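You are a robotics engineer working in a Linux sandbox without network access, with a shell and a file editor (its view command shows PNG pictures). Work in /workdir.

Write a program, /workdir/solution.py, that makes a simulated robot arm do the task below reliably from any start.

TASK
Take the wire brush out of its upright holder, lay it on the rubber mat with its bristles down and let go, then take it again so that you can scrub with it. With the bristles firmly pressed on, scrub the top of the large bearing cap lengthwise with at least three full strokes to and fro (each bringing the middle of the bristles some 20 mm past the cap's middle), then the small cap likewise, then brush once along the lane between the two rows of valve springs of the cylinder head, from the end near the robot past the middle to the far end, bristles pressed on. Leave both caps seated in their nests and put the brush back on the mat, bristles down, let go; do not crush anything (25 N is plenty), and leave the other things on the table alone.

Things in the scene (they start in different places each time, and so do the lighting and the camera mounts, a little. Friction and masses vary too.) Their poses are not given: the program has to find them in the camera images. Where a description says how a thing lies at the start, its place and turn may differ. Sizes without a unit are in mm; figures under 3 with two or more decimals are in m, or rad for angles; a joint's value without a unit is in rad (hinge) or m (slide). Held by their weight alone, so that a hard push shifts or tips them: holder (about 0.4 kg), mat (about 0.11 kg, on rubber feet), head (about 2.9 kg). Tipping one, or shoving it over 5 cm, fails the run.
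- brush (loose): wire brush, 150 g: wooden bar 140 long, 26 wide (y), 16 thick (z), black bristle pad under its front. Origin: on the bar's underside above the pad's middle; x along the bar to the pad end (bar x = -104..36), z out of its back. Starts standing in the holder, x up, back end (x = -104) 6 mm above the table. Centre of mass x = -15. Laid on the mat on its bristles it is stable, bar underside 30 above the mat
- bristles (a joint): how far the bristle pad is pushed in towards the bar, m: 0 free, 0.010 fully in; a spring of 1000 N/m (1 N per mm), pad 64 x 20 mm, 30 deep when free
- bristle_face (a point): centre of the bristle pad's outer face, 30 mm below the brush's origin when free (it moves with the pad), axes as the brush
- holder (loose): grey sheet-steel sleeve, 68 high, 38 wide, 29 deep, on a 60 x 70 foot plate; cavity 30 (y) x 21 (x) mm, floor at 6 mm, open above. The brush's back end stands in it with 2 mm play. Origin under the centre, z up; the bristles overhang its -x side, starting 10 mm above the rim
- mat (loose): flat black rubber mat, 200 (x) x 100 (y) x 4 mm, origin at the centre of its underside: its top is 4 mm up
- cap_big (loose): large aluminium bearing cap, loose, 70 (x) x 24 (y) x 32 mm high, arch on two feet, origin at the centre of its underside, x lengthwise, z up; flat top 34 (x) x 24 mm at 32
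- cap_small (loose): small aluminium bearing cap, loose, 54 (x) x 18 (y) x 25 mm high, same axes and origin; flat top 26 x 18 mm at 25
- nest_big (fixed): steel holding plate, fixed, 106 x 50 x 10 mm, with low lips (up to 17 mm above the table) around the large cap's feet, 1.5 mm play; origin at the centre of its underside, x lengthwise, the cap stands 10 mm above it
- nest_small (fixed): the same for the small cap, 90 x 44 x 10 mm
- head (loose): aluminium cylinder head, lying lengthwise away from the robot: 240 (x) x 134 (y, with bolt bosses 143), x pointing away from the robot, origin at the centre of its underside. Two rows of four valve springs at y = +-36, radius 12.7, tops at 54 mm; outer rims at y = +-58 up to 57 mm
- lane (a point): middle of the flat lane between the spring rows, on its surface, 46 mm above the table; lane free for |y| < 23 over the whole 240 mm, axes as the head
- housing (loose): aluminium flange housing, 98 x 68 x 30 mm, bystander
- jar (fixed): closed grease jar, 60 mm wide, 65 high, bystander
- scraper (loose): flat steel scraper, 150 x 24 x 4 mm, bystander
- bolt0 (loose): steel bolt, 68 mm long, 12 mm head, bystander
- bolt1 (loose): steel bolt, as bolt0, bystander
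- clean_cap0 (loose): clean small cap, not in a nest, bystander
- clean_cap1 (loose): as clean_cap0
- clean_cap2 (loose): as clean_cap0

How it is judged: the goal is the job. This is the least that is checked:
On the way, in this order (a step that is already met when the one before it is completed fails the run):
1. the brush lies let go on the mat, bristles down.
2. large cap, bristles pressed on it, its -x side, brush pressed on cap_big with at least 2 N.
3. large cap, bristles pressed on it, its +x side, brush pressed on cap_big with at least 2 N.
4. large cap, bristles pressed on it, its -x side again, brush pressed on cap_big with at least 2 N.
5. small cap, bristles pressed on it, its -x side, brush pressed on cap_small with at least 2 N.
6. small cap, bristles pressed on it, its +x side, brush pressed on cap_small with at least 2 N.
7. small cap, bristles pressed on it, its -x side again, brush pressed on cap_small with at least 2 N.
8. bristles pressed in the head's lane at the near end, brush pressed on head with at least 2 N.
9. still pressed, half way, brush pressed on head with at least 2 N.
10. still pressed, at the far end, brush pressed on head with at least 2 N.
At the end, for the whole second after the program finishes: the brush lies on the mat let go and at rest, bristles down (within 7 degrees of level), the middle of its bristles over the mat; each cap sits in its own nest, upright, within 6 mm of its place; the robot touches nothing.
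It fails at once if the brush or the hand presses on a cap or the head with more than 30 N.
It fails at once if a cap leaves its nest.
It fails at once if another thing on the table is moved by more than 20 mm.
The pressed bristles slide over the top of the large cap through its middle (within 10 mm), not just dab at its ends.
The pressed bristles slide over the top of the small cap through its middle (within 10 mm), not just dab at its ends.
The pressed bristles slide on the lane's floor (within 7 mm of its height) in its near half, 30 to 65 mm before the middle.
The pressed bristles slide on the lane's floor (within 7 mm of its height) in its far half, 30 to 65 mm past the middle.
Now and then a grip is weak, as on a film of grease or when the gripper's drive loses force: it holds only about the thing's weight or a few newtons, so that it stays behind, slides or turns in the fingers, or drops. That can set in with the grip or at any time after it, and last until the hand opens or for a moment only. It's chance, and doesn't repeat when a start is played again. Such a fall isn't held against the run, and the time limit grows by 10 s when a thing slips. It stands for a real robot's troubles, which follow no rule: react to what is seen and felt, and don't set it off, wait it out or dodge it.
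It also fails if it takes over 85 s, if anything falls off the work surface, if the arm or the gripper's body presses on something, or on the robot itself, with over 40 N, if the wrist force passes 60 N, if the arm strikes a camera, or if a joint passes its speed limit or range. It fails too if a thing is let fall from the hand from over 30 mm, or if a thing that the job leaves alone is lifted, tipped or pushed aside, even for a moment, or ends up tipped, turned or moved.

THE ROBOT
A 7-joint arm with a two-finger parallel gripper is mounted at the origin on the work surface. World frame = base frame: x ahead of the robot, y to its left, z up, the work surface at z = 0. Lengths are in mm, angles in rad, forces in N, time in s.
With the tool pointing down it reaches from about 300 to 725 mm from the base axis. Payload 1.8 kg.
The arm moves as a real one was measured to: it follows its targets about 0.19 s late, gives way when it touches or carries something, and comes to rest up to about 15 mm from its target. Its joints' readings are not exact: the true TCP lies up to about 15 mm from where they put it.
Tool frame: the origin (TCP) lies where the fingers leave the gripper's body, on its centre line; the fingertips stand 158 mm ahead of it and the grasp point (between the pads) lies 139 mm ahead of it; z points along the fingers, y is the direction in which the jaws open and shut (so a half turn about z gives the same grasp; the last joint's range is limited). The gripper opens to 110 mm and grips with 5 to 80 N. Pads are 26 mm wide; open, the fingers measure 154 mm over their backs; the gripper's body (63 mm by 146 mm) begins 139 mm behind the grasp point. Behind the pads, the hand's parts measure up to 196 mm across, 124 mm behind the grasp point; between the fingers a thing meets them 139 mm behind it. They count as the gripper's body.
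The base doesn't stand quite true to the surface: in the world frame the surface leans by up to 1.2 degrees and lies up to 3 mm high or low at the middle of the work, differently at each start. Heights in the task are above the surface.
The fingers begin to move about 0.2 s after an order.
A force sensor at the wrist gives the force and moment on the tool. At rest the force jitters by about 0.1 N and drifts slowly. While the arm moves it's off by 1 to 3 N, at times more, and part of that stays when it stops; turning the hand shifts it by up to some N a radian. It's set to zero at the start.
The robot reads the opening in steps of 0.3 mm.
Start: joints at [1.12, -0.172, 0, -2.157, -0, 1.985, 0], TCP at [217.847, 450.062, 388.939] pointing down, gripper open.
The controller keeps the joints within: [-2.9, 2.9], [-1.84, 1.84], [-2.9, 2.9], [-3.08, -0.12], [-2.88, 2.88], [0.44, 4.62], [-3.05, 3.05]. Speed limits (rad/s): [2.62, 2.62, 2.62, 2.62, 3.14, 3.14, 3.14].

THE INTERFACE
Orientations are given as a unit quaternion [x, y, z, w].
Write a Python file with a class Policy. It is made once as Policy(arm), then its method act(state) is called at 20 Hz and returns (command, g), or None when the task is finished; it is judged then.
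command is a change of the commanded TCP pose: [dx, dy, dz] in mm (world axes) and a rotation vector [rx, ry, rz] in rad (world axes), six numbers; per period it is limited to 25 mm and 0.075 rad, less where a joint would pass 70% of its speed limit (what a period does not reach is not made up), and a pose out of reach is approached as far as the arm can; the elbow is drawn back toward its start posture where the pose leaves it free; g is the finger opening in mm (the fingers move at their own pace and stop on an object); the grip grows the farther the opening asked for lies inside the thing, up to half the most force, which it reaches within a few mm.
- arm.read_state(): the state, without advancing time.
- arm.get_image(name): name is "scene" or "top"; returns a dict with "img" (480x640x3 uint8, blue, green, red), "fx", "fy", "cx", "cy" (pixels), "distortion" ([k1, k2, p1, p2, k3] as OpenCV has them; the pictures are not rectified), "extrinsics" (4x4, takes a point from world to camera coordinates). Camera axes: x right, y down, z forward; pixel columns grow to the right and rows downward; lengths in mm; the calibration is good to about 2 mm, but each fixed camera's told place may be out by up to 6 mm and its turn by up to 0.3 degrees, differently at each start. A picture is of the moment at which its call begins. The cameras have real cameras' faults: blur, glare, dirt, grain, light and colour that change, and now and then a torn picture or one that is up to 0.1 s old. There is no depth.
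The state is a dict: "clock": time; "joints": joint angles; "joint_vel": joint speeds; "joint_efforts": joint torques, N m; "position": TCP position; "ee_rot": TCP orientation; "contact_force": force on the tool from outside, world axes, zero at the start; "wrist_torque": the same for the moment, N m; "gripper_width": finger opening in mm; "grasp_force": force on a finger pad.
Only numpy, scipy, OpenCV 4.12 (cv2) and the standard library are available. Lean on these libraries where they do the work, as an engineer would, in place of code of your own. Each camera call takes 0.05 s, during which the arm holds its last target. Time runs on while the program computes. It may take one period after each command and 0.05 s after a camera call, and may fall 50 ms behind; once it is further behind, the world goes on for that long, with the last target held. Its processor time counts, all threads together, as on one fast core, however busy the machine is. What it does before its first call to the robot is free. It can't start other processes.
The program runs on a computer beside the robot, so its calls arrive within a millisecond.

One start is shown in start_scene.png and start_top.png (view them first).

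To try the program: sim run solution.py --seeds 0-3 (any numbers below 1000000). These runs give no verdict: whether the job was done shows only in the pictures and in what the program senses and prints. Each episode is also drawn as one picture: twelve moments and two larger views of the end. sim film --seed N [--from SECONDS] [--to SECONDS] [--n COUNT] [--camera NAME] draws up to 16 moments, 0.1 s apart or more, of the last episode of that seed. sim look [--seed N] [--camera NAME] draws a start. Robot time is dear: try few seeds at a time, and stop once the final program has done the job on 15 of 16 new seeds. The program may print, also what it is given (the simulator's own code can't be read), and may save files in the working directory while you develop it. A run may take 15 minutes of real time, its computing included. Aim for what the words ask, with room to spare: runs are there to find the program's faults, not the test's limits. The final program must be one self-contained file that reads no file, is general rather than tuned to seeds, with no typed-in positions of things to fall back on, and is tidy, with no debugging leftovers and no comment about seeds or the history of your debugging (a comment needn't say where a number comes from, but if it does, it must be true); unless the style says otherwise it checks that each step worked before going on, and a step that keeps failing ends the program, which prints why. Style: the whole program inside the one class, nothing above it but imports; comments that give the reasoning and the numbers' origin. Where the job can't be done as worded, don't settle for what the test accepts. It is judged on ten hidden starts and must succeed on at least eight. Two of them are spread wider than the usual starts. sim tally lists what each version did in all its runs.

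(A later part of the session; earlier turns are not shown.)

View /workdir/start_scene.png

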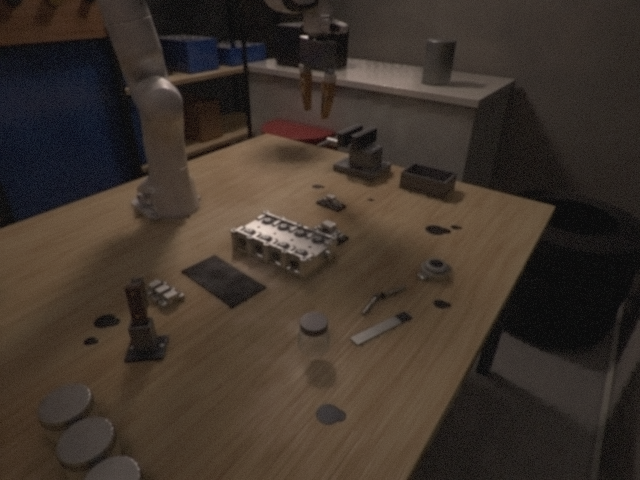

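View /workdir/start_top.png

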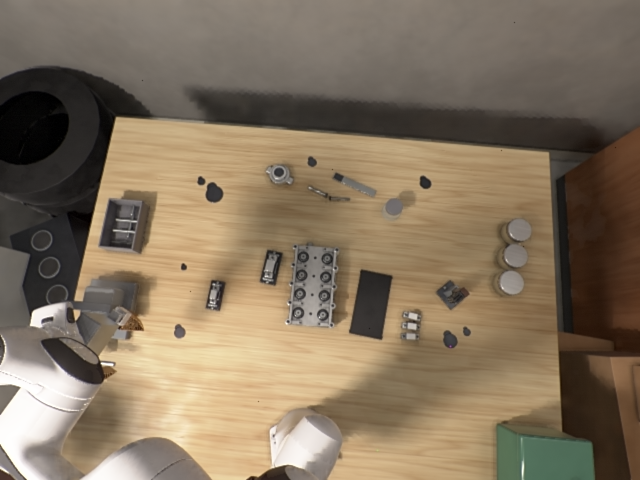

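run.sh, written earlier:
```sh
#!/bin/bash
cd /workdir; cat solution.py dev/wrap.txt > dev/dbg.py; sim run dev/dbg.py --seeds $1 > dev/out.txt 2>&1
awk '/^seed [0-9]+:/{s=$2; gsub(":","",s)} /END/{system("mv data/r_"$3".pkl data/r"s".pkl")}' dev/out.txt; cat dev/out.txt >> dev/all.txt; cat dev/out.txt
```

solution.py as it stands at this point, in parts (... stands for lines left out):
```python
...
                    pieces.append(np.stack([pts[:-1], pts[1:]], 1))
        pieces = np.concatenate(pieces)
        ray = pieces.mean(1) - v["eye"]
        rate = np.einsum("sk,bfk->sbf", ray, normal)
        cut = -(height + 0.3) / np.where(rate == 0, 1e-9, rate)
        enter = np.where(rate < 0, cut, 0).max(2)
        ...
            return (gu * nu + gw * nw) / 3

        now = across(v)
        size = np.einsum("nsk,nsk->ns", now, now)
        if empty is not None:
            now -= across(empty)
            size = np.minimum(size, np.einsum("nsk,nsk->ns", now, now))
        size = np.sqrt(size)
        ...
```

```bash
cd /workdir; cp solution.py dev/v1.py; cat > solution.py <<'E'
import itertools

import cv2
import numpy as np
from scipy.interpolate import PchipInterpolator
from scipy.spatial.transform import Rotation


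class Policy:
    """Takes the brush from its holder, scrubs both caps and the head's lane, and lays it on the mat.

    Seeing: things, hand and brush are modelled as a few blocks, whose outlines are fitted to the
    edges in the pictures. Every fit feeds one Kalman filter over the joints' zeros, both cameras'
    errors, the table's lean and the things' places, so hand and things end up in one frame.
    Moving: the job is a generator that yields once a period; steer() turns its goals into commands.

    A pose is (position in mm, rotation matrix). The hand's pose is that of its grasp point. The
    brush is worked with its handle pointing away from the robot and the fingers tilted the same
    way, since the top camera then sees the handle past the wrist.
    """

    class Slipped(Exception):
        """The brush moves in the fingers."""

    class Lost(Exception):
        """The brush is neither in the hand nor where it was expected."""

    class GiveUp(Exception):
        """A step keeps failing."""

    # ---- The task's geometry and forces ----
    DT = 0.05
    GRASP = 139.0
    TOPS = {"mat": 4, "big": 42, "small": 35, "head": 46}  # surfaces the bristles are put on
    STROKE = 25.0   # the 20 mm asked for, plus room for the error of the brush's place
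    LANE = 95.0     # brings the edge of the 64 mm pad to the end of the 240 mm lane
    LOAD = 6.5      # N: firm, yet within the bristles' 10 N of spring travel
    CARRY = 82.0    # bristles' height in transit; the tallest thing, the holder, has 68
    SQUEEZE = 23.5  # this opening on the 26 mm bar was measured to grip with 20 to 30 N
    # Scrubbing grip in the brush's frame: next to the centre of mass (x = -15), so that a weak grip
    # hardly turns it, and high enough for the fingertips to clear the valve springs.
    GRIP = np.array([-12.0, 0, 12])

    # ---- The arm ----
    # Franka link table (a, d, twist in quarter turns); it reproduces the reported TCP.
    LINKS = ((0, 333, 0), (0, 0, -1), (0, 316, 1), (82.5, 0, 1), (-82.5, 384, -1), (0, 0, 1), (88, 0, 1))
    SPEED_LIMITS = np.array([2.62] * 4 + [3.14] * 3)
    # Balls (link, x, y, z, radius) that roughly cover elbow, forearm and wrist: they hide edges.
    BALLS = ((3, 0, 0, -50, 68), (3, 0, 0, 50, 68), (4, 0, 0, -320, 66), (4, 0, 0, -240, 64),
             (4, 0, 55, -160, 54), (4, 0, 80, -80, 54), (4, 0, 75, 0, 62), (4, 0, 0, 0, 62),
             (6, 0, 0, -50, 56), (6, 0, 0, 10, 56), (6, 0, 0, 75, 56), (6, 42, 42, 80, 48))
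    # Springs, dampers and friction (SI units), fitted to recorded free moves with 2 mm left over.
    JOINT_SPRING = np.array([53, 52, 40, 8, 47, 57, 6.6])
    JOINT_DAMPER = np.array([2.3, 9.7, 4.2, 3.5, 4.6, 6.1, 0.8])
    JOINT_FRICTION = np.array([1.0, 1.3, 0.5, 0.65, 1.3, 1.45, 0.3])
    TOOL_SPRING = np.repeat([373, 12.6], 3)
    TOOL_DAMPER = np.repeat([29, 1.4], 3)
    METRES = np.repeat([1e-3, 1], 3)
    TRIM_LIMIT = np.repeat([35, 0.25], 3)

    # ---- Blocks: corner i has the high x, y, z where bit 4, 2, 1 of i is set ----
    FACES = np.array([[0, 1, 3, 2], [4, 6, 7, 5], [0, 4, 5, 1], [2, 3, 7, 6], [0, 2, 6, 4], [1, 5, 7, 3]])
    # The two corners of an edge, then the two faces that meet in it.
    EDGES = ((0, 1, 0, 2), (2, 3, 0, 3), (4, 5, 1, 2), (6, 7, 1, 3), (0, 2, 0, 4), (1, 3, 0, 5),
             (4, 6, 1, 4), (5, 7, 1, 5), (0, 4, 2, 4), (1, 5, 2, 5), (2, 6, 3, 4), (3, 7, 3, 5))

    # ---- The filter's unknowns. A camera has a shift and a turn, the table a height and two slopes ----
    SLOT = {"joints": slice(0, 7), "top": slice(7, 13), "scene": slice(13, 19), "table": slice(19, 22),
            "mat": slice(22, 24), "head": slice(24, 26), "big": slice(26, 28), "small": slice(28, 30),
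            "holder": slice(30, 32)}

    def __init__(self, arm):
        cv2.setNumThreads(1)
        self.arm = arm
        self.script = None
        # The first spreads are about half of the bounds the task gives.
        camera = [3.0] * 3 + [0.0025] * 3
        self.x = np.zeros(32)
        self.cov = np.diag(np.array([0.008] * 7 + camera * 2 + [2, 0.01, 0.01] + [100] * 10) ** 2)
        self.yaw = {}
        self.first_views = {}
        self.forces = []
        self.legs = []
        self.tempo = 1.0
        self.speeds = np.zeros(7)
        self.trim = np.zeros(6)
        self.pressing = False
        self.opening = 110.0
        self.holding = None  # the brush's pose in the hand's frame
        self.empty_periods = 0

    def act(self, state):
        self.sense(state)
        if self.script is None:
            self.base = self.goal = self.expected = self.hand
            self.history = [self.hand] * 4
            self.sent = state["position"].copy(), Rotation.from_quat(state["ee_rot"]).as_matrix()
            self.script = self.job()
        empty = self.holding and state["grasp_force"] < 0.5 and state["gripper_width"] < self.opening + 0.6
        self.empty_periods = self.empty_periods + 1 if empty else 0
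        try:
            if self.empty_periods >= 3:
                self.script.throw(self.Lost("it left the fingers"))
            else:
                next(self.script)
        except StopIteration:
            return None
        except self.GiveUp as reason:
            print("Giving up:", reason)
            return None
        return self.steer(), self.opening

    # ================================ The job ================================

    def job(self):
        self.survey()
        yield
        yield from self.show_hand()
        work = ["big", "small", "head"]
        lying, pose, laid, done = "holder", None, False, 0
        for _ in range(12):
            try:
                if lying == "holder":
                    yield from self.take_from_holder()
                    pose = yield from self.lay_down()
                elif lying == "side":
                    pose = yield from self.set_upright(pose)
                elif lying == "back":
                    raise self.GiveUp("the brush lies on its back")
                lying, pose = yield from self.look_at_brush(pose)
                in_place = lying == "bristles" and self.covers("mat", pose[0], -12)
                if in_place and done == len(work):
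                    yield from self.move(self.raised(self.hand[0][2] + 70), 250)
                    return
                laid = laid or in_place
                yield from self.take_lying(pose)
                while laid and lying == "bristles":
                    name = (work + ["mat"])[done]
                    shift = yield from self.arrive(name)
                    if shift is None:
                        break
                    if shift > 9 and done and self.unchecked:
                        # It slid during the last piece of work, which may thus have missed its mark.
                        done -= 1
                    elif name == "mat":
                        break
                    else:
                        yield from self.work_on(name)
                        done += 1
                        continue
                    self.unchecked = False
                else:
                    shift = yield from self.arrive("mat")
                pose = yield from (self.lay_down() if shift is None else self.put_down("mat", -20, 62))
                lying = "bristles"
            except self.Lost as reason:
                print("Looking for the brush:", reason)
                lying, pose = yield from self.search()
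        raise self.GiveUp("the brush keeps getting away")

    def show_hand(self):
        """Tilts the hand next to the holder so that both cameras see it, and learns where it is."""
        spot = self.place_of("holder")[0] * (0.92, 0.92, 0) + (0, 0, 200)
        heading = np.arctan2(spot[1], spot[0])
        self.opening = 76.0
        yield from self.move((spot, self.facing(heading, self.best_tilt([(spot, heading)], 0.7))), 330)
        for _ in range(3):
            yield from self.settle(12)
            if all([self.sight_hand(v, self.blocks_of("holder"), 24) for v in self.photograph()]):
                return
        print("The hand was not seen by both cameras; going on with what was seen.")

    def take_from_holder(self):
        """Grips the bar's sides near the top, from above: a far holder is out of reach otherwise."""
        def spot():
            # x = 17 on the bar, which leans towards its bristles in the sleeve.
            p, R = self.place_of("holder")
            return p + R @ (-6.5, 0, 127)

        yaw = self.yaw["holder"]
        R = self.facing(yaw, self.best_tilt([(spot() + (0, 0, 90), yaw)], -0.17))
        self.opening = 76.0
        yield from self.move((spot() - 60 * R[:, 2], R), share=0.75)
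        for _ in range(3):
            yield from self.move((spot(), R), 150)
            yield from self.settle(6)
            for v in self.photograph():
                self.sight_hand(v, self.blocks_of("holder"))
            yield from self.move((spot(), R))
            yield from self.settle(1.5)
            p, S = self.place_of("holder")
            if (yield from self.grip((p + S @ (-13, 0, 110), S @ self.turn("y", -np.pi / 2 - 0.07)), 0)):
                # The handle stands 62 mm deep in the sleeve.
                yield from self.move((spot() + 90 * S[:, 2], R), 140)
                return
        raise self.GiveUp("no firm grip on the brush in its holder")

    def lay_down(self):
        """Lays a brush that hangs handle down on its bristles and lets go; returns its likely pose.

        The hand cannot turn a quarter turn this near the table, so the brush turns in a light grip
        instead: the handle's end, then the pad's edge, trails on the mat. The path is flatter than
        the arcs about these two edges, so that they are always pulled and never jam.
        """
        p, S = self.place_of("mat")
        yaw = self.yaw["mat"]
        along = self.grip_point()[0]
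        path = np.array([(44, 0, 128), (22, 0, 115), (0, 0, 98), (-20, 0, 75), (-32, 0, 59), (-58, 0, 40)]) @ S.T + p
        first, last = self.best_tilt([(path[0], yaw)], 0.35), self.best_tilt([(path[-1], yaw)], 0.25)
        if self.goal[0][2] < 190:
            yield from self.move(self.raised(205), 200, 0.7)
        yield from self.move((path[0] + (0, 0, 78), self.facing(yaw, first)), 250, 0.75)
        yield from self.move((path[0], self.facing(yaw, first)), 170, 0.6)
        # Down to about 8 N: the grip was measured to fall by 12 N per mm of opening.
        self.opening = min(25.3, self.opening + max(0.0, self.state["grasp_force"] - 8) / 12)
        yield from self.wait(0.3)
        self.pressing = True
        curve = PchipInterpolator(np.linspace(0, 1, len(path)), path)
        for u in (1 - np.cos(np.linspace(0, np.pi, 40))) / 2:
            self.follow((curve(u), self.facing(yaw, first + u * (last - first))))
            yield
        # The arm gives way to the grip's friction, so go on until the bar is about level.
        for _ in range(20):
            if self.hand[0][2] < path[-1][2] + 7:
                break
            self.follow((self.goal[0] + S @ (-1.0, 0, -0.8), self.goal[1]))
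            yield
        pose = self.resting("bristles", *(self.hand[0] + (along - 3) * S[:, 0])[:2], yaw, self.TOPS["mat"])
        self.start_move((np.r_[self.hand[0][:2], path[-1][2] + 6], self.goal[1]))
        yield from self.let_go(62)
        return pose

    def take_lying(self, pose):
        """Grips a brush that lies on its bristles, at a tilt that keeps all the work within reach."""
        spot = pose[0] + pose[1] @ self.GRIP
        yaw = self.heading(pose)
        stations = [(spot, yaw)]
        for name, ends in (("big", (-25, 25)), ("small", (-25, 25)), ("head", (-self.LANE, self.LANE)), ("mat", (-20,))):
            p, S = self.place_of(name)
            stations += [(p + S @ (x + 12, 0, self.TOPS[name] + 42), self.yaw[name]) for x in ends]
        grasp = spot, self.facing(yaw, self.best_tilt(stations, 0.25))
        for _ in range(3):
            yield from self.move(grasp, 100)
            yield from self.settle(1.5, 0.8)
            if (yield from self.grip(pose, 6)):
                self.unchecked = False
                return
        raise self.Lost("no firm grip on it")

    def arrive(self, name):
        """Brings the brush above a thing and measures it there.

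        Returns how far it has shifted in the fingers, or None if it has turned too far to tell.
        """
        p, _ = self.place_of(name)
        held_tilt = np.arcsin(self.holding[1][2, 0] * -1)
        x = self.start_of(name)
        # Tilted up to 0.4 rad for the look, to get the wrist out of the top camera's way.
        pitch = max(0.0, self.best_tilt([(p + (x, 0, 125), self.yaw[name])], 0.4) - held_tilt)
        above = self.over(name, x, self.CARRY, min(pitch, 0.3))
        yield from self.move(self.raised(above[0][2]), 200, 0.65)
        yield from self.unwind(above)
        yield from self.move(above)
        return (yield from self.check_grip())

    def work_on(self, name):
        """Scrubs a cap or brushes the lane; after a slip, takes a new grip on the spot and starts over."""
        for attempt in range(4):
            try:
                badly_held = np.linalg.norm(self.grip_point() - self.GRIP) > 12 or self.state["grasp_force"] < 10
                if attempt or badly_held:
                    yield from self.regrip(name)
                yield from self.touch_down(name, self.start_of(name))
                yield from (self.brush_lane() if name == "head" else self.scrub(name))
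                self.unchecked = True
                return
            except self.Slipped as reason:
                print("Taking a new grip:", reason)
                # Only take the load off: a weak grip is not trusted with the weight.
                yield from self.move(self.raised(self.hand[0][2] + 6))
                yield from self.check_grip()
        raise self.GiveUp(f"the brush keeps slipping on the {name}")

    def regrip(self, name):
        """Stands the brush on a cap or the lane, centre of mass over the middle, and grips it anew."""
        tilt = np.arcsin(self.holding[1][2, 0] * -1)
        # The fingers open by 5 mm a side only, so they keep it from toppling.
        pose = yield from self.put_down(name, -60 if name == "head" else -15, 36)
        yield from self.move((pose[0] + pose[1] @ self.GRIP, self.facing(self.yaw[name], tilt)), 100)
        yield from self.settle(2, 0.4)
        yield from self.close()
        self.hold(pose)
        yield from self.move(self.raised(self.goal[0][2] + 20), 150)
        yield from self.check_grip()

    def put_down(self, name, x, opening):
        """Sets the level brush on a surface and lets go; returns its pose."""
        yield from self.touch_down(name, x)
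        yield from self.wait(0.1)
        p, S = self.place_of(name)
        pose = self.resting("bristles", *self.face()[:2], self.yaw[name], self.TOPS[name] - 1.5)
        self.start_move((self.hand[0], self.goal[1]))
        yield from self.let_go(opening)
        return pose

    def touch_down(self, name, x):
        """Lowers the bristles until the surface carries the brush, or they must be on it."""
        top = self.TOPS[name]
        if np.linalg.norm(self.face_over(name)[:2] - (x, 0)) > 15:
            yield from self.move(self.over(name, x, max(top + 9, self.face_over(name)[2])), 120, 0.7)
        yield from self.move(self.over(name, x, top + 9), 130)
        yield from self.settle(2, 0.8)
        self.rest = self.force(4)  # the sensor's zero wanders, so it is taken just before the touch
        self.depth = top + 9
        while self.load() < 2 and self.face_over(name)[2] > top - 8 and self.depth > top - 20:
            self.depth -= 25 * self.DT
            self.follow(self.over(name, x, self.depth))
            yield
        self.pressing = True

    def press(self, name, x):
        """One period of sliding to x under LOAD. Raises Slipped if the hand sinks without the force rising."""
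        # Arm and bristles give about 2 mm per N, so this settles in about a second.
        self.depth -= 2.0 * self.DT * np.clip(self.LOAD - self.load(), -8, 8)
        self.follow(self.over(name, x, self.depth))
        # The bristles give 1 mm per N, so height plus force stays at the surface's height.
        self.levels.append(self.face_over(name)[2] + min(self.load(), 10) - self.TOPS[name])
        level = np.mean(self.levels[-6:])
        if level < min(np.mean(self.levels[:6]) - 6, -3) or level < -10 or self.depth < self.TOPS[name] - 35:
            raise self.Slipped("the hand sinks past the brush")
        if self.state["grasp_force"] < 8:
            raise self.Slipped("the grip has lost its force")

    def lean_on(self, name, x):
        self.levels = []
        for i in range(9):
            self.depth -= 1.2 * (i < 5)  # most of the give at once; press() trims the rest
            self.press(name, x)
            yield

    def scrub(self, name):
        """Strokes until seven ends in turn, three full strokes to and fro, were reached under load."""
        yield from self.lean_on(name, 0)
        period, ends = 28, 0
        for i in range(1, 6 * period):
            self.press(name, -self.STROKE * np.sin(2 * np.pi * i / period))
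            yield
            x, y, _ = self.face_over(name)
            if x * (1 if ends % 2 else -1) > 20 and abs(y) < 6 and self.load(4) > 3:
                ends += 1
            if ends == 7:
                return
        raise self.Slipped("the strokes fell short or were not pressed on")

    def brush_lane(self):
        yield from self.lean_on("head", -self.LANE)
        loads = []
        for angle in np.r_[np.linspace(0, np.pi, 56), [np.pi] * 6]:
            self.press("head", -self.LANE * np.cos(angle))
            yield
            loads.append(self.load(6))
        if min(loads) < 2.5 or self.face_over("head")[0] < self.LANE - 10:
            raise self.Slipped("the lane was not brushed through under load")

    def start_of(self, name):
        return {"head": -self.LANE, "mat": -20}.get(name, 0)

    def over(self, name, x, z, pitch=0.0):
        """The hand's pose that puts the bristle face at (x, 0, z) of a thing, the handle raised by pitch."""
        p, S = self.place_of(name)
        if name == "small" and any(self.covers("head", p + reach * S[:, 0], 15) for reach in (70, 100, 130)):
            pitch = max(pitch, 0.05)  # a level handle would pass just 1.5 mm above the head's rim
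        R = S @ self.turn("y", -pitch) @ self.turn("z", np.pi)
        return self.hand_for((p + S @ (x, 0, z) + 30 * R[:, 2], R))

    # ================================ Gripping ================================

    def close(self, opening=SQUEEZE):
        self.opening = opening
        yield from self.wait(0.3)  # the fingers start 0.2 s late
        for _ in range(20):
            before = self.state["gripper_width"]
            yield
            if abs(before - self.state["gripper_width"]) < 0.2:
                break

    def grip(self, pose, give):
        """Closes on the bar and tries the grip by pushing the brush against its support with 5 N.

        give: how far the brush itself yields to that. Opens again if the fingers slide.
        """
        yield from self.close()
        if not 22 < self.state["gripper_width"] < 28 or self.state["grasp_force"] < 0.5:
            raise self.Lost("the fingers did not close on the bar")
        self.hold(pose)
        self.rest, start = self.force(3), self.hand[0][2]
        self.pressing = True
        for _ in range(20):
            if self.state["grasp_force"] < 10 or start - self.hand[0][2] > give + 4:
                break
            if self.load() > 5:
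                return True
            self.follow(self.raised(self.goal[0][2] - 1.8))
            yield
        print("The grip is weak; trying again.")
        self.start_move(self.raised(start))
        yield from self.let_go(62)
        return False

    def let_go(self, opening):
        self.holding = None
        self.opening = opening
        for _ in range(25):
            yield
            if self.state["gripper_width"] > opening - 3:
                self.pressing = False
                return
        raise self.GiveUp("the fingers do not open")

    def hold(self, pose, axis=1, middle=0.0):
        """Notes the brush's pose in the hand. The jaws have squared it and centred it along axis."""
        p, R = self.hand[1].T @ (pose[0] - self.hand[0]), self.hand[1].T @ pose[1]
        jaws = np.array([0, np.sign(R[1, axis]), 0])
        square = Rotation.from_rotvec(np.cross(R[:, axis], jaws)).as_matrix()
        p = square @ p
        p[1] = -middle * jaws[1]
        self.holding = p, square @ R

    def check_grip(self):
        """Measures the hand and the brush in it. Returns the brush's shift, None if it is not made out."""
        for _ in range(2):
            yield from self.settle(8, 0.6)
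            scene, top = self.photograph()
            self.sight_hand(scene, self.brush_blocks(self.held_pose()))
            # Between the pads it can only slide and turn in their plane, which the scene camera faces.
            before = self.held_pose()
            x, y, z = before[1].T
            moves = [np.r_[4 * x, 0, 0, 0], np.r_[3 * z, 0, 0, 0], np.r_[0, 0, 0, 0.06 * y]]
            score, usual, pose = self.fit_brush([scene], before, moves, (7, 4, 7), self.hand[0])
            if score > max(0.28, 1.4 * usual):
                self.hold(pose)
                self.sight_hand(top)
                return np.linalg.norm(pose[0] - before[0])
        return None

    def held_pose(self):
        p, R = self.holding
        return self.hand[0] + self.hand[1] @ p, self.hand[1] @ R

    def hand_for(self, pose):
        """The hand's pose that gives the held brush this pose."""
        p, R = self.holding
        turned = pose[1] @ R.T
        return pose[0] - turned @ p, turned

    def grip_point(self):
        p, R = self.holding
        return -R.T @ p

    def face(self):
        p, R = self.held_pose()
        return p - 30 * R[:, 2]

    def face_over(self, name):
        p, S = self.place_of(name)
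        return S.T @ (self.face() - p)

    def force(self, periods):
        return np.mean(self.forces[-periods:], axis=0)

    def load(self, periods=2):
        return self.force(periods)[2] - self.rest[2]

    # ================================ A brush that is not in the hand ================================

    def resting(self, lying, x, y, heading, height, mirror=1):
        """Pose of a brush at rest on a level surface, origin above (x, y), handle towards heading."""
        tip = np.arctan2(30, 72)  # on the handle's end and the pad's edge
        R, lift = {"bristles": (np.eye(3), 30), "tipped": (self.turn("y", -tip), 104 * np.sin(tip)),
                   "side": (self.turn("x", mirror * np.pi / 2), 13), "back": (self.turn("x", np.pi), 16)}[lying]
        p, S = self.on_table(x, y, heading + np.pi)
        return p + (0, 0, height + lift), S @ R

    @staticmethod
    def heading(pose):
        return np.arctan2(-pose[1][1, 0], -pose[1][0, 0])

    def fit_resting(self, views, pose, counts):
        along = pose[1][:, 0] * (1, 1, 0)
        moves = [np.r_[3.5 * along, 0, 0, 0], np.r_[np.cross((0, 0, 2.5), along), 0, 0, 0], [0, 0, 0, 0, 0, 0.05]]
        return self.fit_brush(views, pose, moves, counts, pose[0] - 34 * pose[1][:, 0])

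    def look_at_brush(self, pose):
        """Checks from between the open fingers that the brush stands on its bristles, and where."""
        for _ in range(2):
            yield from self.settle(5, 0.5)
            views = self.photograph()
            for v in views:
                self.sight_hand(v, self.brush_blocks(pose))
            height = self.supports(pose[0])[0]
            if pose[1][2, 2] > 0.99:
                height = pose[0][2] - 30 - self.on_table(*pose[0][:2], 0)[0][2]
            fits = {lying: self.fit_resting(views, self.resting(lying, *pose[0][:2], self.heading(pose), height), (6, 3, 2))
                    for lying in ("bristles", "tipped")}
            lying = "tipped" if fits["tipped"][0] > 1.1 * fits["bristles"][0] else "bristles"
            score, usual, found = fits[lying]
            if score > max(0.27, 1.2 * usual):
                return lying, found
        raise self.Lost("it is not standing where it was put")

    def supports(self, point):
        """Heights of the surfaces a brush near this point may rest on."""
        heights = [self.TOPS["mat"] if self.covers("mat", point, 10) else 0]
        heights += [self.TOPS[name] for name in ("big", "small", "head") if self.covers(name, point, 0)]
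        return heights

    def search(self):
        """Steps aside, finds the brush and opens the hand above it. Returns how it lies and its pose."""
        raise self.GiveUp("lost")
        yield

    def set_upright(self, pose):
        raise self.GiveUp("side")
        yield

    def unwind(self, pose):
        return
        yield

    # ================================ Finding the things ================================

    def survey(self):
        """Finds head, mat, holder and nests while the arm is still out of the way."""
        start = self.x.copy(), self.cov.copy()
        for _ in range(3):
            self.x, self.cov = (a.copy() for a in start)
            top, scene = (self.view(name, [self.arm.get_image(name) for _ in range(n)])
                          for name, n in (("top", 3), ("scene", 4)))
            self.first_views = {"top": top, "scene": scene}
            spots = self.candidates(top)
            fits = {"head": self.fit_head(top, *spots["head"][0]),
                    "mat": self.fit_flat([top], "mat", *spots["mat"][0], (2, 2, 3))}
            # The mat comes first: it ties the two cameras together for the holder's fit.
            for name, fit in fits.items():
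                self.register(name, fit, top, scene)
            pairs = itertools.product(*[[self.fit_nest(top, name, *spot) for spot in spots[name][:6]]
                                        for name in ("big", "small")])
            nests = max(pairs, key=lambda p: (p[0][0] + p[1][0]) * (np.hypot(*np.subtract(*p)[1:3]) > 45))
            free = [s for s in spots["holder"] if all(np.hypot(s[0] - n[1], s[1] - n[2]) > 45 for n in nests)]
            # Its foot plate is nearly square, so it tells the turn only up to a quarter.
            rough = max(self.fit_flat([top, scene], "holder", x, y, yaw + quarter * np.pi / 2, (3, 3, 1))
                        for x, y, yaw in free[:4] for quarter in (-1, 0, 1))
            fits.update(holder=self.fit_flat([top, scene], "holder", *rough[1:], (2, 2, 2)), big=nests[0], small=nests[1])
            for name in ("holder", "big", "small"):
                self.register(name, fits[name], top, scene)
            # True fits were seen to score 0.79 or more for the head and 0.39 or more for the rest.
            missing = [name for name, fit in fits.items() if fit[0] < (0.5 if name == "head" else 0.25)]
            if not missing:
                return
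        raise self.GiveUp("not found in the pictures: " + ", ".join(missing))

    def candidates(self, top):
        """Likely (x, y, yaw) of each thing, best first, from a plan view turned in steps of 6 degrees."""
        cell, n, middle = 3.0, 190, 520
        # Weighted towards red, in which the wood stands out from black and grey things alike.
        flat = self.plan_view(top, middle, 0, 0, 7, (n, n), cell) @ np.float32([-0.6, 0.4, 1.2])
        a, b = np.meshgrid(*[np.arange(-n, n + 1, dtype=np.float32) * cell] * 2, indexing="ij")
        turned = []
        for degrees in range(-42, 43, 6):
            yaw = np.radians(degrees)
            c, s = float(np.cos(yaw)), float(np.sin(yaw))
            img = cv2.warpAffine(flat, cv2.getRotationMatrix2D((n, n), -degrees, 1), flat.shape,
                                 borderMode=cv2.BORDER_REPLICATE)
            X, Y = middle + a * c - b * s, a * s + b * c
            free = (X > 220) & (X * X + Y * Y < 860 ** 2) & (a * a + b * b < 560 ** 2)  # about the arm's reach
            turned.append((yaw, img, X, Y, free))
        spots = {}
        for name in ("head", "mat", "big", "small", "holder"):
            unique = name in ("head", "mat")
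            peaks = []
            for yaw, img, X, Y, free in turned:
                score = self.likeness(name, img, cell) * free
                for _ in range(1 if unique else 5):
                    _, peak, _, (j, i) = cv2.minMaxLoc(score)
                    peaks.append((peak, float(X[i, j]), float(Y[i, j]), yaw))
                    cv2.circle(score, (j, i), 13, 0, -1)
            spots[name] = []
            for _, x, y, yaw in sorted(peaks, reverse=True):
                if all(np.hypot(x - other[0], y - other[1]) > 30 for other in spots[name]):
                    spots[name].append((x, y, yaw))
            if unique:  # nothing else can lie there
                x, y, yaw = spots[name][0]
                hx, hy = self.solid(name)[0][7, :2] + 12
                c, s = float(np.cos(yaw)), float(np.sin(yaw))
                for _, _, X, Y, free in turned:
                    free &= (abs((X - x) * c + (Y - y) * s) > hx) | (abs((Y - y) * c - (X - x) * s) > hy)
        return spots

    def likeness(self, name, img, cell):
        """Map of how much a plan view looks like the thing: the head's springs, or a dark plate's four sides."""
        if name == "head":
            rings = self.springs(cell)
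            return np.pad(cv2.matchTemplate(img, rings, cv2.TM_CCOEFF_NORMED), [(k // 2, k // 2) for k in rings.shape])
        i, j = np.round(self.solid(name)[0][7, :2] / cell).astype(int)
        ends = cv2.blur(cv2.Sobel(img, -1, 0, 1), (2 * j - 1, 1))
        flanks = cv2.blur(cv2.Sobel(img, -1, 1, 0), (1, 2 * i - 1))
        sides = (np.roll(ends, -i, 0), -np.roll(ends, i, 0), np.roll(flanks, -j, 1), -np.roll(flanks, j, 1))
        sides = [cv2.sqrt(np.maximum(cv2.dilate(side, None), 0)) for side in sides]
        # The weakest side counts extra, except on the holder, where the brush hides one.
        return sum(sides) / 4 + (name != "holder") * np.minimum.reduce(sides)

    @staticmethod
    def springs(cell):
        """The head from above: eight dark rings, whose 56 mm pitch was measured in the pictures."""
        x, y = np.meshgrid(*[np.arange(-int(h / cell), int(h / cell) + 1) * cell for h in (108, 54)], indexing="ij")
        r = np.hypot(abs(abs(x) - 56) - 28, abs(y) - 36)
        return -np.exp(-((r - 13.5) / 4) ** 2).astype(np.float32)

    def fit_head(self, top, x, y, yaw):
        rings, tries = self.springs(1.5), []
        for turn in yaw + np.radians(np.arange(-5, 6)):
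            img = self.plan_view(top, x, y, turn, 49, (92, 50), 1.5).mean(2)
            score = cv2.matchTemplate(img, rings, cv2.TM_CCOEFF_NORMED)
            _, peak, _, (j, i) = cv2.minMaxLoc(score)
            shift = self.turn("z", turn)[:2, :2] @ (np.array([i, j]) - np.array(score.shape) // 2) * 1.5
            tries.append((peak, x + shift[0], y + shift[1], turn))
        return max(tries)

    def fit_flat(self, views, name, x, y, yaw, counts):
        """Slides and turns a thing on the table until its outline fits. Returns (score, x, y, yaw)."""
        pose = self.on_table(x, y, yaw)
        blocks = self.moved(self.solid(name), pose)
        moves = [[2.5, 0, 0, 0, 0, 0], [0, 2.5, 0, 0, 0, 0], [0, 0, 0, 0, 0, 0.03 if name == "mat" else 0.06]]
        move, score, _ = self.fit([(self.aim(v), self.outline(v, blocks), None) for v in views], pose[0], moves, counts)
        return score, x + move[0], y + move[1], yaw + move[5]

    def fit_nest(self, top, name, x, y, yaw):
        """As fit_flat, but marked down unless a bright cap sits on a dark plate: oil stains have none."""
        score, x, y, yaw = self.fit_flat([top], name, x, y, yaw, (2, 2, 3))
        plate, cap = (corners[7] for corners in self.solid(name))
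        bright = self.plan_view(top, x, y, yaw, cap[2], (3, 2), 3.0).mean()
        inside = self.plan_view(top, x, y, yaw, 10, ((plate[:2] - 4) / 2).astype(int), 2.0).mean(2)
        dark = np.percentile(inside[:, [0, -1]], 70)
        return score * np.clip((bright - dark) / 0.25, 0, 1), x, y, yaw

    def register(self, name, fit, top, scene):
        """Enters a thing into the filter. Seeing it in both cameras tells their errors and the table's."""
        _, x, y, self.yaw[name] = fit
        self.x[self.SLOT[name]] = x, y
        rates = np.zeros((3, len(self.x)))
        rates[:2, self.SLOT[name]] = np.eye(2)
        rates[2, self.SLOT["table"]] = 1, x - 500, y
        if name == "head":  # its flanks are too ragged for an outline
            self.sighted(top, np.array([x, y, 49]), rates, np.zeros(3), 1.2)
            return
        for v, span in ((top, 2), (scene, 16)):
            pieces = self.outline(self.aim(v), self.blocks_of(name), self.blocks_of("head"))
            if len(pieces) >= 12:
                point, offset, _, _ = self.fit_shift(v, pieces, span)
                # From the side, a nest's low edge runs into its shadow.
                self.sighted(v, point, rates, offset, 3.5 if v is scene and name in ("big", "small") else 1.2)
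        self.aim(top)

    # ================================ Shapes and places ================================

    @staticmethod
    def block(xs, ys, zs):
        return np.array(list(itertools.product(xs, ys, zs)), float)

    @staticmethod
    def turn(axis, angle):
        return Rotation.from_euler(axis, angle).as_matrix()

    @staticmethod
    def moved(blocks, pose):
        return [corners @ pose[1].T + pose[0] for corners in blocks]

    def solid(self, name):
        """A thing's blocks in its own frame, the footprint first. Of a cap only the flat top is used."""
        b = self.block
        if name == "mat":
            return [b((-100, 100), (-50, 50), (0, 4))]
        if name == "big":
            return [b((-53, 53), (-25, 25), (0, 10)), b((-17, 17), (-12, 12), (39, 42))]
        if name == "small":
            return [b((-45, 45), (-22, 22), (0, 10)), b((-13, 13), (-9, 9), (32, 35))]
        if name == "head":
            return [b((-120, 120), (-62, 62), (0, 50))]
        stand = [b((-30, 30), (-35, 35), (0, 5)), b((-14.5, 14.5), (-19, 19), (5, 68))]
        brush = [b((-8, 8), (-13, 13), (68, 146)), b((-38, -8), (-10, 10), (78, 142))]
        # The bristles' weight leans the brush over by the sleeve's play, about 0.07 rad.
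        return stand + [(corners - (0, 0, 37)) @ self.turn("y", -0.07).T + (0, 0, 37) for corners in brush]

    def blocks_of(self, name):
        return self.moved(self.solid(name), self.place_of(name))

    def brush_blocks(self, pose):
        # In the pictures the bristles look about 3 mm shorter than they are.
        return self.moved([self.block((-104, 36), (-13, 13), (0, 16)), self.block((-32, 32), (-10, 10), (-27, 0))], pose)

    def hand_blocks(self):
        """Two wedges and the body, sized to their outlines in the pictures."""
        half = self.state["gripper_width"] / 2
        finger = np.array([[x, half + y, z] for x in (-13, 13) for y, z in ((0, 41), (0, 157), (42, 41), (7, 157))])
        parts = [finger, finger * (1, -1, 1), self.block((-26, 26), (-71, 71), (-70, 0))]
        return self.moved([corners - (0, 0, self.GRASP) for corners in parts], self.hand)

    def arm_balls(self):
        return [(self.frames[link, :3] @ (x, y, z, 1), radius) for link, x, y, z, radius in self.BALLS]

    def on_table(self, x, y, yaw):
        height, slope_x, slope_y = self.x[self.SLOT["table"]]
        lean = Rotation.from_rotvec([slope_y, -slope_x, 0]).as_matrix()
        return np.array([x, y, height + slope_x * (x - 500) + slope_y * y]), lean @ self.turn("z", yaw)

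    def place_of(self, name):
        return self.on_table(*self.x[self.SLOT[name]], self.yaw[name])

    def covers(self, name, point, margin):
        p, S = self.place_of(name)
        return bool(np.all(abs(S.T @ (point - p))[:2] < self.solid(name)[0][7, :2] + margin))

    # ================================ Pictures ================================

    def photograph(self):
        shots = {name: [self.arm.get_image(name) for _ in range(2)] for name in ("scene", "top")}
        self.sense(self.arm.read_state())
        # Fixed zeros do not explain all of the arm's error, so they may wander between looks.
        self.cov[:7, :7] += np.eye(7) * 0.001 ** 2
        return [self.view(name, frames) for name, frames in shots.items()]

    def view(self, name, shots):
        """Mean of some pictures, as logarithms so that edges do not depend on the light, with gradients."""
        v = dict(shots[0], name=name, told=shots[0]["extrinsics"])
        img = np.mean([shot["img"] for shot in shots], axis=0, dtype=np.float32)
        v["log"] = cv2.log(img + np.float32(0.15 * img[::8, ::8].mean() + 2))  # the offset tames dark grain
        soft = cv2.GaussianBlur(v["log"], (0, 0), 0.7)
        v["grad"] = [cv2.Sobel(soft, -1, i, 1 - i, scale=1 / 8) for i in (1, 0)]
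        return self.aim(v)

    def aim(self, v):
        """Corrects a view's camera pose by what the filter knows now."""
        told = v["told"]
        eye = -told[:3, :3].T @ told[:3, 3]
        error = self.x[self.SLOT[v["name"]]]
        T = np.eye(4)
        T[:3, :3] = Rotation.from_rotvec(error[3:]).as_matrix()
        T[:3, 3] = error[:3] + eye - T[:3, :3] @ eye
        E = v["extrinsics"] = told @ T
        v["eye"] = -E[:3, :3].T @ E[:3, 3]
        return v

    @staticmethod
    def project(v, points):
        """Pixel columns and rows. cv2.projectPoints also makes a Jacobian, too slow for this many points."""
        E = v["extrinsics"]
        c = (points.reshape(-1, 3) @ E[:3, :3].T + E[:3, 3]).astype(np.float32)
        x, y = c[:, 0] / c[:, 2], c[:, 1] / c[:, 2]
        k1, k2, p1, p2, k3 = (float(k) for k in v["distortion"])
        r = x * x + y * y
        f = 1 + r * (k1 + r * (k2 + r * k3))
        u = float(v["fx"]) * (x * f + 2 * p1 * x * y + p2 * (r + 2 * x * x)) + float(v["cx"])
        w = float(v["fy"]) * (y * f + 2 * p2 * x * y + p1 * (r + 2 * y * y)) + float(v["cy"])
        return u.reshape(points.shape[:-1]), w.reshape(points.shape[:-1])

    def plan_view(self, v, x, y, yaw, z, half, cell):
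        """The picture resampled on a level grid around (x, y): rows along yaw, columns to its left."""
        a, b = np.meshgrid(*[np.arange(-n, n + 1) * cell for n in half], indexing="ij")
        p, R = self.on_table(x, y, yaw)
        points = np.stack([a, b, np.full_like(a, z)], -1) @ R.T + p
        return cv2.remap(v["log"], *self.project(v, points), cv2.INTER_LINEAR)

    def outline(self, v, blocks, screens=(), balls=()):
        """The blocks' visible silhouette edges, cut into pieces of about 13 mm: (piece, end, xyz)."""
        every = np.array([*blocks, *screens])
        quads = every[:, self.FACES]
        middles = quads.mean(2)
        normals = np.cross(quads[:, :, 2] - quads[:, :, 0], quads[:, :, 3] - quads[:, :, 1])
        normals *= np.sign(np.sum(normals * (middles - every.mean(1)[:, None]), -1, keepdims=True))
        normals /= np.linalg.norm(normals, axis=-1, keepdims=True)
        eye_height = np.sum(normals * (v["eye"] - middles), -1)
        pieces = []
        for corners, front in zip(blocks, eye_height > 0):
            for i, j, f, g in self.EDGES:
                n = int(np.linalg.norm(corners[j] - corners[i]) / 13 + 0.6)
                if front[f] != front[g] and n:
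                    points = np.linspace(corners[i], corners[j], n + 1)
                    pieces.append(np.stack([points[:-1], points[1:]], 1))
        pieces = np.concatenate(pieces)
        # Clip each line of sight by each block's faces, set in 0.3 mm so that an edge does not hide itself.
        rays = pieces.mean(1) - v["eye"]
        rate = np.einsum("sk,bfk->sbf", rays, normals)
        cut = -(eye_height + 0.3) / np.where(rate == 0, 1e-9, rate)
        enter, leave = np.where(rate < 0, cut, 0).max(2), np.where(rate > 0, cut, 1).min(2)
        hidden = (enter < np.minimum(leave, 1)).any(1)
        return pieces[~(hidden | self.behind(v, pieces.mean(1), balls))]

    @staticmethod
    def behind(v, points, balls):
        rays = points - v["eye"]
        hidden = np.zeros(len(points), bool)
        for centre, radius in balls:
            along = np.clip(rays @ (centre - v["eye"]) / np.sum(rays * rays, 1), 0, 1)
            hidden |= np.linalg.norm(v["eye"] + along[:, None] * rays - centre, axis=1) < radius
        return hidden

    def contrast(self, v, outlines, background):
        """For each outline, the mean strength (0 to 1) of the picture's edges along it."""
        u, w = self.project(v, outlines)
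        du, dw = u[..., 1] - u[..., 0], w[..., 1] - w[..., 0]
        length = np.hypot(du, dw) + 1e-6
        spots = [(u[..., 0] + t * du, w[..., 0] + t * dw) for t in (0.17, 0.5, 0.83)]

        def across(view):
            gu, gw = (sum(cv2.remap(g, a, b, cv2.INTER_LINEAR) for a, b in spots) for g in view["grad"])
            return (gu * dw[..., None] - gw * du[..., None]) / (3 * length[..., None])

        edge = across(v)
        size = np.einsum("nsk,nsk->ns", edge, edge)
        if background is not None:  # an edge that was there at the start belongs to something else
            edge -= across(background)
            size = np.minimum(size, np.einsum("nsk,nsk->ns", edge, edge))
        size = np.sqrt(size)
        # Saturating, so that a few glaring edges cannot outvote the rest.
        return np.sum(length * size / (size + 0.2), 1) / length.sum(1)

    def fit(self, targets, pivot, moves, counts, pull=0.0):
        """Finds the rigid move that best lays outlines on edges: on a grid, then in finer steps.

        targets: (view, outline, background view or None). moves: the grid's steps, each a shift and a
        turn about pivot. counts: steps to either side. pull: preference for staying put.
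        Returns the move, its score and the grid's median score.
        """
        moves = np.array(moves, float)

        def rate(steps):
            m = steps @ moves
            turns = Rotation.from_rotvec(m[:, 3:]).as_matrix().transpose(0, 2, 1)
            scores = []
            for v, pieces, background in targets:
                points = (pieces.reshape(-1, 3) - pivot) @ turns + (pivot + m[:, :3])[:, None]
                scores.append(self.contrast(v, points.reshape(len(m), -1, 2, 3), background))
            return np.mean(scores, axis=0)

        grid = np.array(list(itertools.product(*[range(-n, n + 1) for n in counts])), float)
        scores = rate(grid)
        best = grid[np.argmax(scores - pull * np.sum((grid / counts) ** 2, 1))]
        usual = np.median(scores)
        around = np.array(list(itertools.product((-1, 0, 1), repeat=len(counts))), float)
        for size in (0.5, 0.3, 0.15):
            scores = rate(best + size * around)
            best = best + size * around[np.argmax(scores)]
        return best @ moves, scores.max(), usual

    def fit_shift(self, v, pieces, span, background=None):
        """Shifts an outline across the line of sight by up to span mm. Returns its middle, the shift, scores."""
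        point = pieces.mean((0, 1))
        moves = np.hstack([2 * self.across_ray(v, point), np.zeros((2, 3))])
        move, score, usual = self.fit([(v, pieces, background)], point, moves, (span // 2,) * 2, 0.025)
        return point, move[:3], score, usual

    def fit_brush(self, views, pose, moves, counts, pivot):
        """Returns the score, the grid's median score and the fitted pose."""
        blocks, screens, balls = self.brush_blocks(pose), self.hand_blocks(), self.arm_balls()
        targets = [(v, self.outline(self.aim(v), blocks, screens, balls), self.first_views[v["name"]]) for v in views]
        targets = [target for target in targets if len(target[1]) >= 6]
        if not targets:
            return 0.0, 0.0, pose
        move, score, usual = self.fit(targets, pivot, moves, counts, 0.025)
        R = Rotation.from_rotvec(move[3:]).as_matrix()
        return score, usual, (pivot + move[:3] + R @ (pose[0] - pivot), R @ pose[1])

    # ================================ The filter ================================

    def sight_hand(self, v, screens=(), span=12):
        """Corrects the filter by where a camera sees the hand. From above, the held brush shows best."""
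        with_brush = self.holding and v["name"] == "top"
        blocks = self.hand_blocks() + (self.brush_blocks(self.held_pose()) if with_brush else [])
        pieces = self.outline(self.aim(v), blocks, screens, self.arm_balls())
        if len(pieces) < (10 if with_brush else 22):
            return False
        point, offset, score, usual = self.fit_shift(v, pieces, span, self.first_views[v["name"]])
        rates = np.zeros((3, len(self.x)))
        rates[:, self.SLOT["joints"]] = 1000 * self.jacobian(point)[:3]
        seen = score > 1.4 * usual and self.sighted(v, point, rates, offset, 1.2)
        self.sense(self.state)
        return seen

    def sighted(self, v, point, rates, offset, sigma):
        """Kalman update: a point, which moves with the unknowns at these rates, is seen offset from its place."""
        rates = rates.copy()
        rates[:, self.SLOT[v["name"]]] = np.hstack([np.eye(3), np.cross(np.eye(3), point - v["eye"]).T])
        across = self.across_ray(v, point)
        H, surprise = across @ rates, across @ offset
        weight = np.linalg.inv(H @ self.cov @ H.T + np.eye(2) * sigma ** 2)
        if surprise @ weight @ surprise > 16:  # four sigma: a wrong fit or a torn picture
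            return False
        gain = self.cov @ H.T @ weight
        self.x += gain @ surprise
        self.cov -= gain @ H @ self.cov
        return True

    @staticmethod
    def across_ray(v, point):
        ray = point - v["eye"]
        right = np.cross(v["extrinsics"][1, :3], ray)
        down = np.cross(ray, right)
        return np.array([right / np.linalg.norm(right), down / np.linalg.norm(down)])

    # ================================ Moving ================================

    def sense(self, state):
        self.state = state
        T, frames = np.eye(4), []
        for (a, d, twist), q in zip(self.LINKS, state["joints"]):
            ca, sa, c, s = 1 - abs(twist), twist, np.cos(q), np.sin(q)
            T = T @ np.array([[c, -s, 0, a], [s * ca, c * ca, -sa, -d * sa], [s * sa, c * sa, ca, d * ca], [0, 0, 0, 1]])
            frames.append(T)
        self.frames = np.array(frames)
        R = Rotation.from_quat(state["ee_rot"]).as_matrix()
        p = state["position"] + self.GRASP * R[:, 2]
        self.misread = self.jacobian(p) @ self.x[self.SLOT["joints"]] / self.METRES
        self.hand = self.shifted((p, R), self.misread)
        self.forces = self.forces[-9:] + [state["contact_force"]]

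    def jacobian(self, point, joints=7):
        axes, pivots = self.frames[:, :3, 2], self.frames[:, :3, 3]
        return np.vstack([np.cross(axes, point - pivots).T / 1000, axes.T]) * (np.arange(7) < joints)

    @staticmethod
    def shifted(pose, step):
        return pose[0] + step[:3], Rotation.from_rotvec(step[3:]).as_matrix() @ pose[1]

    @staticmethod
    def gap(a, b):
        return np.r_[b[0] - a[0], Rotation.from_matrix(b[1] @ a[1].T).as_rotvec()]

    def facing(self, yaw, tilt):
        """The hand pointing down, jaws across yaw, fingertips swung towards yaw by tilt."""
        return self.on_table(0, 0, yaw)[1] @ self.turn("y", -tilt) @ self.turn("x", np.pi)

    def raised(self, z):
        return np.r_[self.goal[0][:2], z], self.goal[1]

    @staticmethod
    def strain(p, R):
        """By how many mm a hand pose leaves the comfortable span from shoulder to wrist.

        The elbow folds at 198 mm and is straight at 719. The wrist lies 329.5 mm behind the grasp
        point and 88 mm off the tool's axis, the shoulder 333 mm above the base.
        """
        arm = p - 329.5 * R[:, 2] - (0, 0, 333)
        along = arm @ R[:, 2]
        span = np.hypot(along, np.sqrt(arm @ arm - along ** 2) - 88)
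        return max(0.0, 245 - span, span - 685)

    def best_tilt(self, stations, wish):
        """The tilt nearest to wish at which all stations (place, yaw) are within comfortable reach."""
        frames = [(p, self.facing(yaw, 0)) for p, yaw in stations]

        def cost(tilt):
            swing = self.turn("y", tilt)
            return max(self.strain(p, R @ swing) for p, R in frames) + 10 * abs(tilt - wish)

        return min(wish + np.radians(np.arange(-44, 45, 2)), key=cost)

    def start_move(self, pose, speed=300):
        step = self.gap(self.goal, pose)
        # At 0.7 rad/s the profile's peak stays under the 0.075 rad allowed in a period.
        time = 0.45 + max(np.linalg.norm(step[:3]) / speed, np.linalg.norm(step[3:]) / 0.7)
        self.legs.append({"goal": pose, "time": time, "done": 0.0})
        self.goal = pose
        return self.legs[-1]

    def move(self, pose, speed=300, share=1.0):
        """A straight move. It returns after share of its time, so that the next one rounds the corner."""
        leg = self.start_move(pose, speed)
        while leg["done"] < share:
            yield

    def follow(self, pose):
        self.legs = []
        self.base = self.goal = pose

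    def wait(self, seconds):
        for _ in range(round(seconds / self.DT)):
            yield

    def settle(self, within, patience=1.2):
        """Waits until the hand is nearly still and within so many mm of its goal."""
        calm = 0
        for _ in range(round(patience / self.DT)):
            before = self.hand[0]
            yield
            near = np.linalg.norm(self.goal[0] - self.hand[0]) < within
            calm = calm + 1 if near and np.linalg.norm(self.hand[0] - before) < 0.5 else 0
            if calm >= 2:
                break

    def steer(self):
        """This period's command: the wanted pose, plus the lead the soft arm needs, plus a slow trim."""
        wanted = self.base
        for leg in self.legs:
            u = leg["done"] = min(1.0, leg["done"] + self.tempo * self.DT / leg["time"])
            wanted = self.shifted(wanted, self.gap(wanted, leg["goal"]) * u ** 3 * (10 - 15 * u + 6 * u * u))
        twist = self.gap(self.history[-1], wanted) / self.DT
        self.history = self.history[-3:] + [wanted]
        # Given its lead, the arm is due where it was wanted about 0.11 s before this command.
        self.expected = self.shifted(self.history[0], 0.8 * self.gap(*self.history[:2]))
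        error = self.gap(self.hand, self.expected)
        if self.legs and error[2] > 0:
            self.pressing = False
        if self.pressing:
            error[2] = 0  # in contact, the height's error is what makes the force
        while self.legs and self.legs[0]["done"] >= 1:
            self.base = self.legs.pop(0)["goal"]
        # At speed the error is mostly lateness, which the trim must not learn.
        pace = np.linalg.norm(twist[:3]) + 250 * np.linalg.norm(twist[3:])
        self.trim += 1.3 * self.DT * error / (1 + (pace / 200) ** 2)
        self.trim = np.clip(self.trim, -self.TRIM_LIMIT, self.TRIM_LIMIT)
        p, R = self.shifted(wanted, self.trim + self.lead(twist, 3 * error) - self.misread)
        # Whatever would pass 70% of a joint's speed limit is dropped for good, so slow down before.
        haste = np.max(abs(self.speeds) / self.SPEED_LIMITS)
        self.tempo = np.clip(self.tempo * np.clip(0.5 / (haste + 1e-6), 0.8, 1.06), 0.3, 1.0)
        command = self.gap(self.sent, (p - self.GRASP * R[:, 2], R))
        command /= max(1, np.linalg.norm(command[:3]) / 24.5, np.linalg.norm(command[3:]) / 0.07)
        self.sent = self.shifted(self.sent, command)
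        return command

    def lead(self, twist, nudge):
        """How far the target must be ahead for the arm's springs to overcome damping, inertia and friction.

        nudge is a further, wished-for twist that only sets the direction in which friction is broken.
        """
        J = self.jacobian(self.hand[0])
        inverse = J.T @ np.linalg.inv(J @ J.T + 1e-4 * np.eye(6))
        speeds = inverse @ (twist * self.METRES)
        change, self.speeds = (speeds - self.speeds) / self.DT, speeds
        speeds = speeds + (np.eye(7) - inverse @ J) @ self.state["joint_vel"]  # the elbow's own drift
        tool = self.jacobian(self.state["position"])
        # The fit put 7 kg at the elbow and 4 kg at the flange; the brush weighs 1.5 N.
        elbow = self.jacobian(self.frames[3, :3, 3], 4)[:3]
        flange = self.jacobian(self.frames[6, :3] @ (0, 0, 107, 1))[:3]
        torque = (self.JOINT_DAMPER * speeds + tool.T @ (self.TOOL_DAMPER * (tool @ speeds))
                  + (7 * elbow.T @ elbow + 4 * flange.T @ flange) @ change
                  + self.JOINT_FRICTION * np.tanh((speeds + inverse @ (nudge * self.METRES)) / 0.015)
                  + J[2] * (1.5 if self.holding else 0))
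        stiffness = np.diag(self.JOINT_SPRING) + tool.T @ (self.TOOL_SPRING[:, None] * tool)
        return J @ np.linalg.solve(stiffness, torque) / self.METRES
E
cat > dev/wrap.txt <<'E'


import pickle, hashlib, inspect
_P = Policy
class _Arm:
    def __init__(s, arm, shots): s.arm, s.shots = arm, shots
    def read_state(s): return s.arm.read_state()
    def get_image(s, n):
        im = s.arm.get_image(n); s.shots.append((n, im)); return im
class Policy(_P):
    def __init__(s, arm):
        s.shots, s.log, s.looks, s.notes, s.phase = [], [], [], [], ''
        np.set_printoptions(precision=1, suppress=True, linewidth=200)
        super().__init__(_Arm(arm, s.shots))
    def note(s, *a):
        t = '%.2f ' % s.state['clock'] + ' '.join('%.2f' % x if isinstance(x, (float, np.floating)) else str(x) for x in a)
        s.notes.append(t); print(t)
    def photograph(s, *a):
        n = len(s.shots); v = super().photograph(*a)
        s.looks.append(dict(shots=s.shots[n:], state=s.state, x=s.x.copy(), cov=s.cov.copy(), yaw=dict(s.yaw), holding=s.holding, phase=s.phase))
        return v
    def fit_shift(s, v, pieces, span, bg=None):
        r = super().fit_shift(v, pieces, span, bg)
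        if bg is not None: s.note(' ~hand', v['name'], len(pieces), s.across_ray(v, r[0]) @ r[1], r[2], r[3])
        return r
    def fit_brush(s, views, pose, *a):
        r = super().fit_brush(views, pose, *a)
        if 'search' not in s.phase: s.note(' ~brush', pose[1].T @ (r[2][0] - pose[0]), np.degrees(pose[1].T @ s.gap(pose, r[2])[3:]), r[0], r[1])
        return r
    def touch_down(s, name, x):
        yield from super().touch_down(name, x); s.note(' ~touch', name, s.face_over(name) - (x, 0, s.TOPS[name]), s.load())
    def press(s, name, x):
        super().press(name, x); s.rec.append(np.r_[s.face_over(name), s.load(), s.levels[-1]])
    def lean_on(s, name, x):
        s.rec = []; yield from super().lean_on(name, x)
    def work_on(s, name):
        yield from super().work_on(name); r = np.array(s.rec[9:])
        s.note('WORK', name, 'x', r[:, 0].min(), r[:, 0].max(), '|y|', abs(r[:, 1]).max(), 'F', np.percentile(r[:, 3], [0, 50, 100]), 'lev', np.mean(s.levels[:6]), np.convolve(r[:, 4], np.ones(6) / 6, 'valid').min(), 'grip', s.state['grasp_force'], s.grip_point())
    def fault(s, st, r): return r
    def act(s, st):
        try: r = super().act(st)
        except Exception:
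            import traceback; print(traceback.format_exc()); r = None
        g, names = s.script, []
        while g is not None: names.append(g.gi_code.co_name); g = g.gi_yieldfrom
        names = [n for n in names[1:] if n not in ('move', 'wait', 'settle')]
        ph = '/'.join(dict.fromkeys(names))
        if ph.split('/')[0] != s.phase.split('/')[0]: s.note(' >', ph)
        s.phase = ph
        if r is not None: r = s.fault(st, r)
        s.log.append(dict(st, hand=s.hand, want=s.history[-1], exp=s.expected, trim=s.trim.copy(), g=s.opening, holding=s.holding, x=s.x.copy(), phase=ph))
        if r is None or (st['clock'] > 83 and int(st['clock'] * 20) % 40 == 0):
            h = hashlib.md5(np.array(s.shots[0][1]['extrinsics']).tobytes()).hexdigest()[:6]
            pickle.dump(dict(log=s.log, looks=s.looks, first=s.shots[:7], notes=s.notes, yaw=s.yaw), open(f'/workdir/data/r_{h}.pkl', 'wb'))
            print('END %.1f' % st['clock'], h, np.degrees(s.x[:7]), s.x[19:22] * [1, 57, 57])
        return r
E
cd dev; sed -i 's#cat solution.py dev/wrap.txt >#cat solution.py dev/wrap.txt $2 >#; s#system("mv #system("mv 2>/dev/null #' run.sh; ./run.sh 9-10
```

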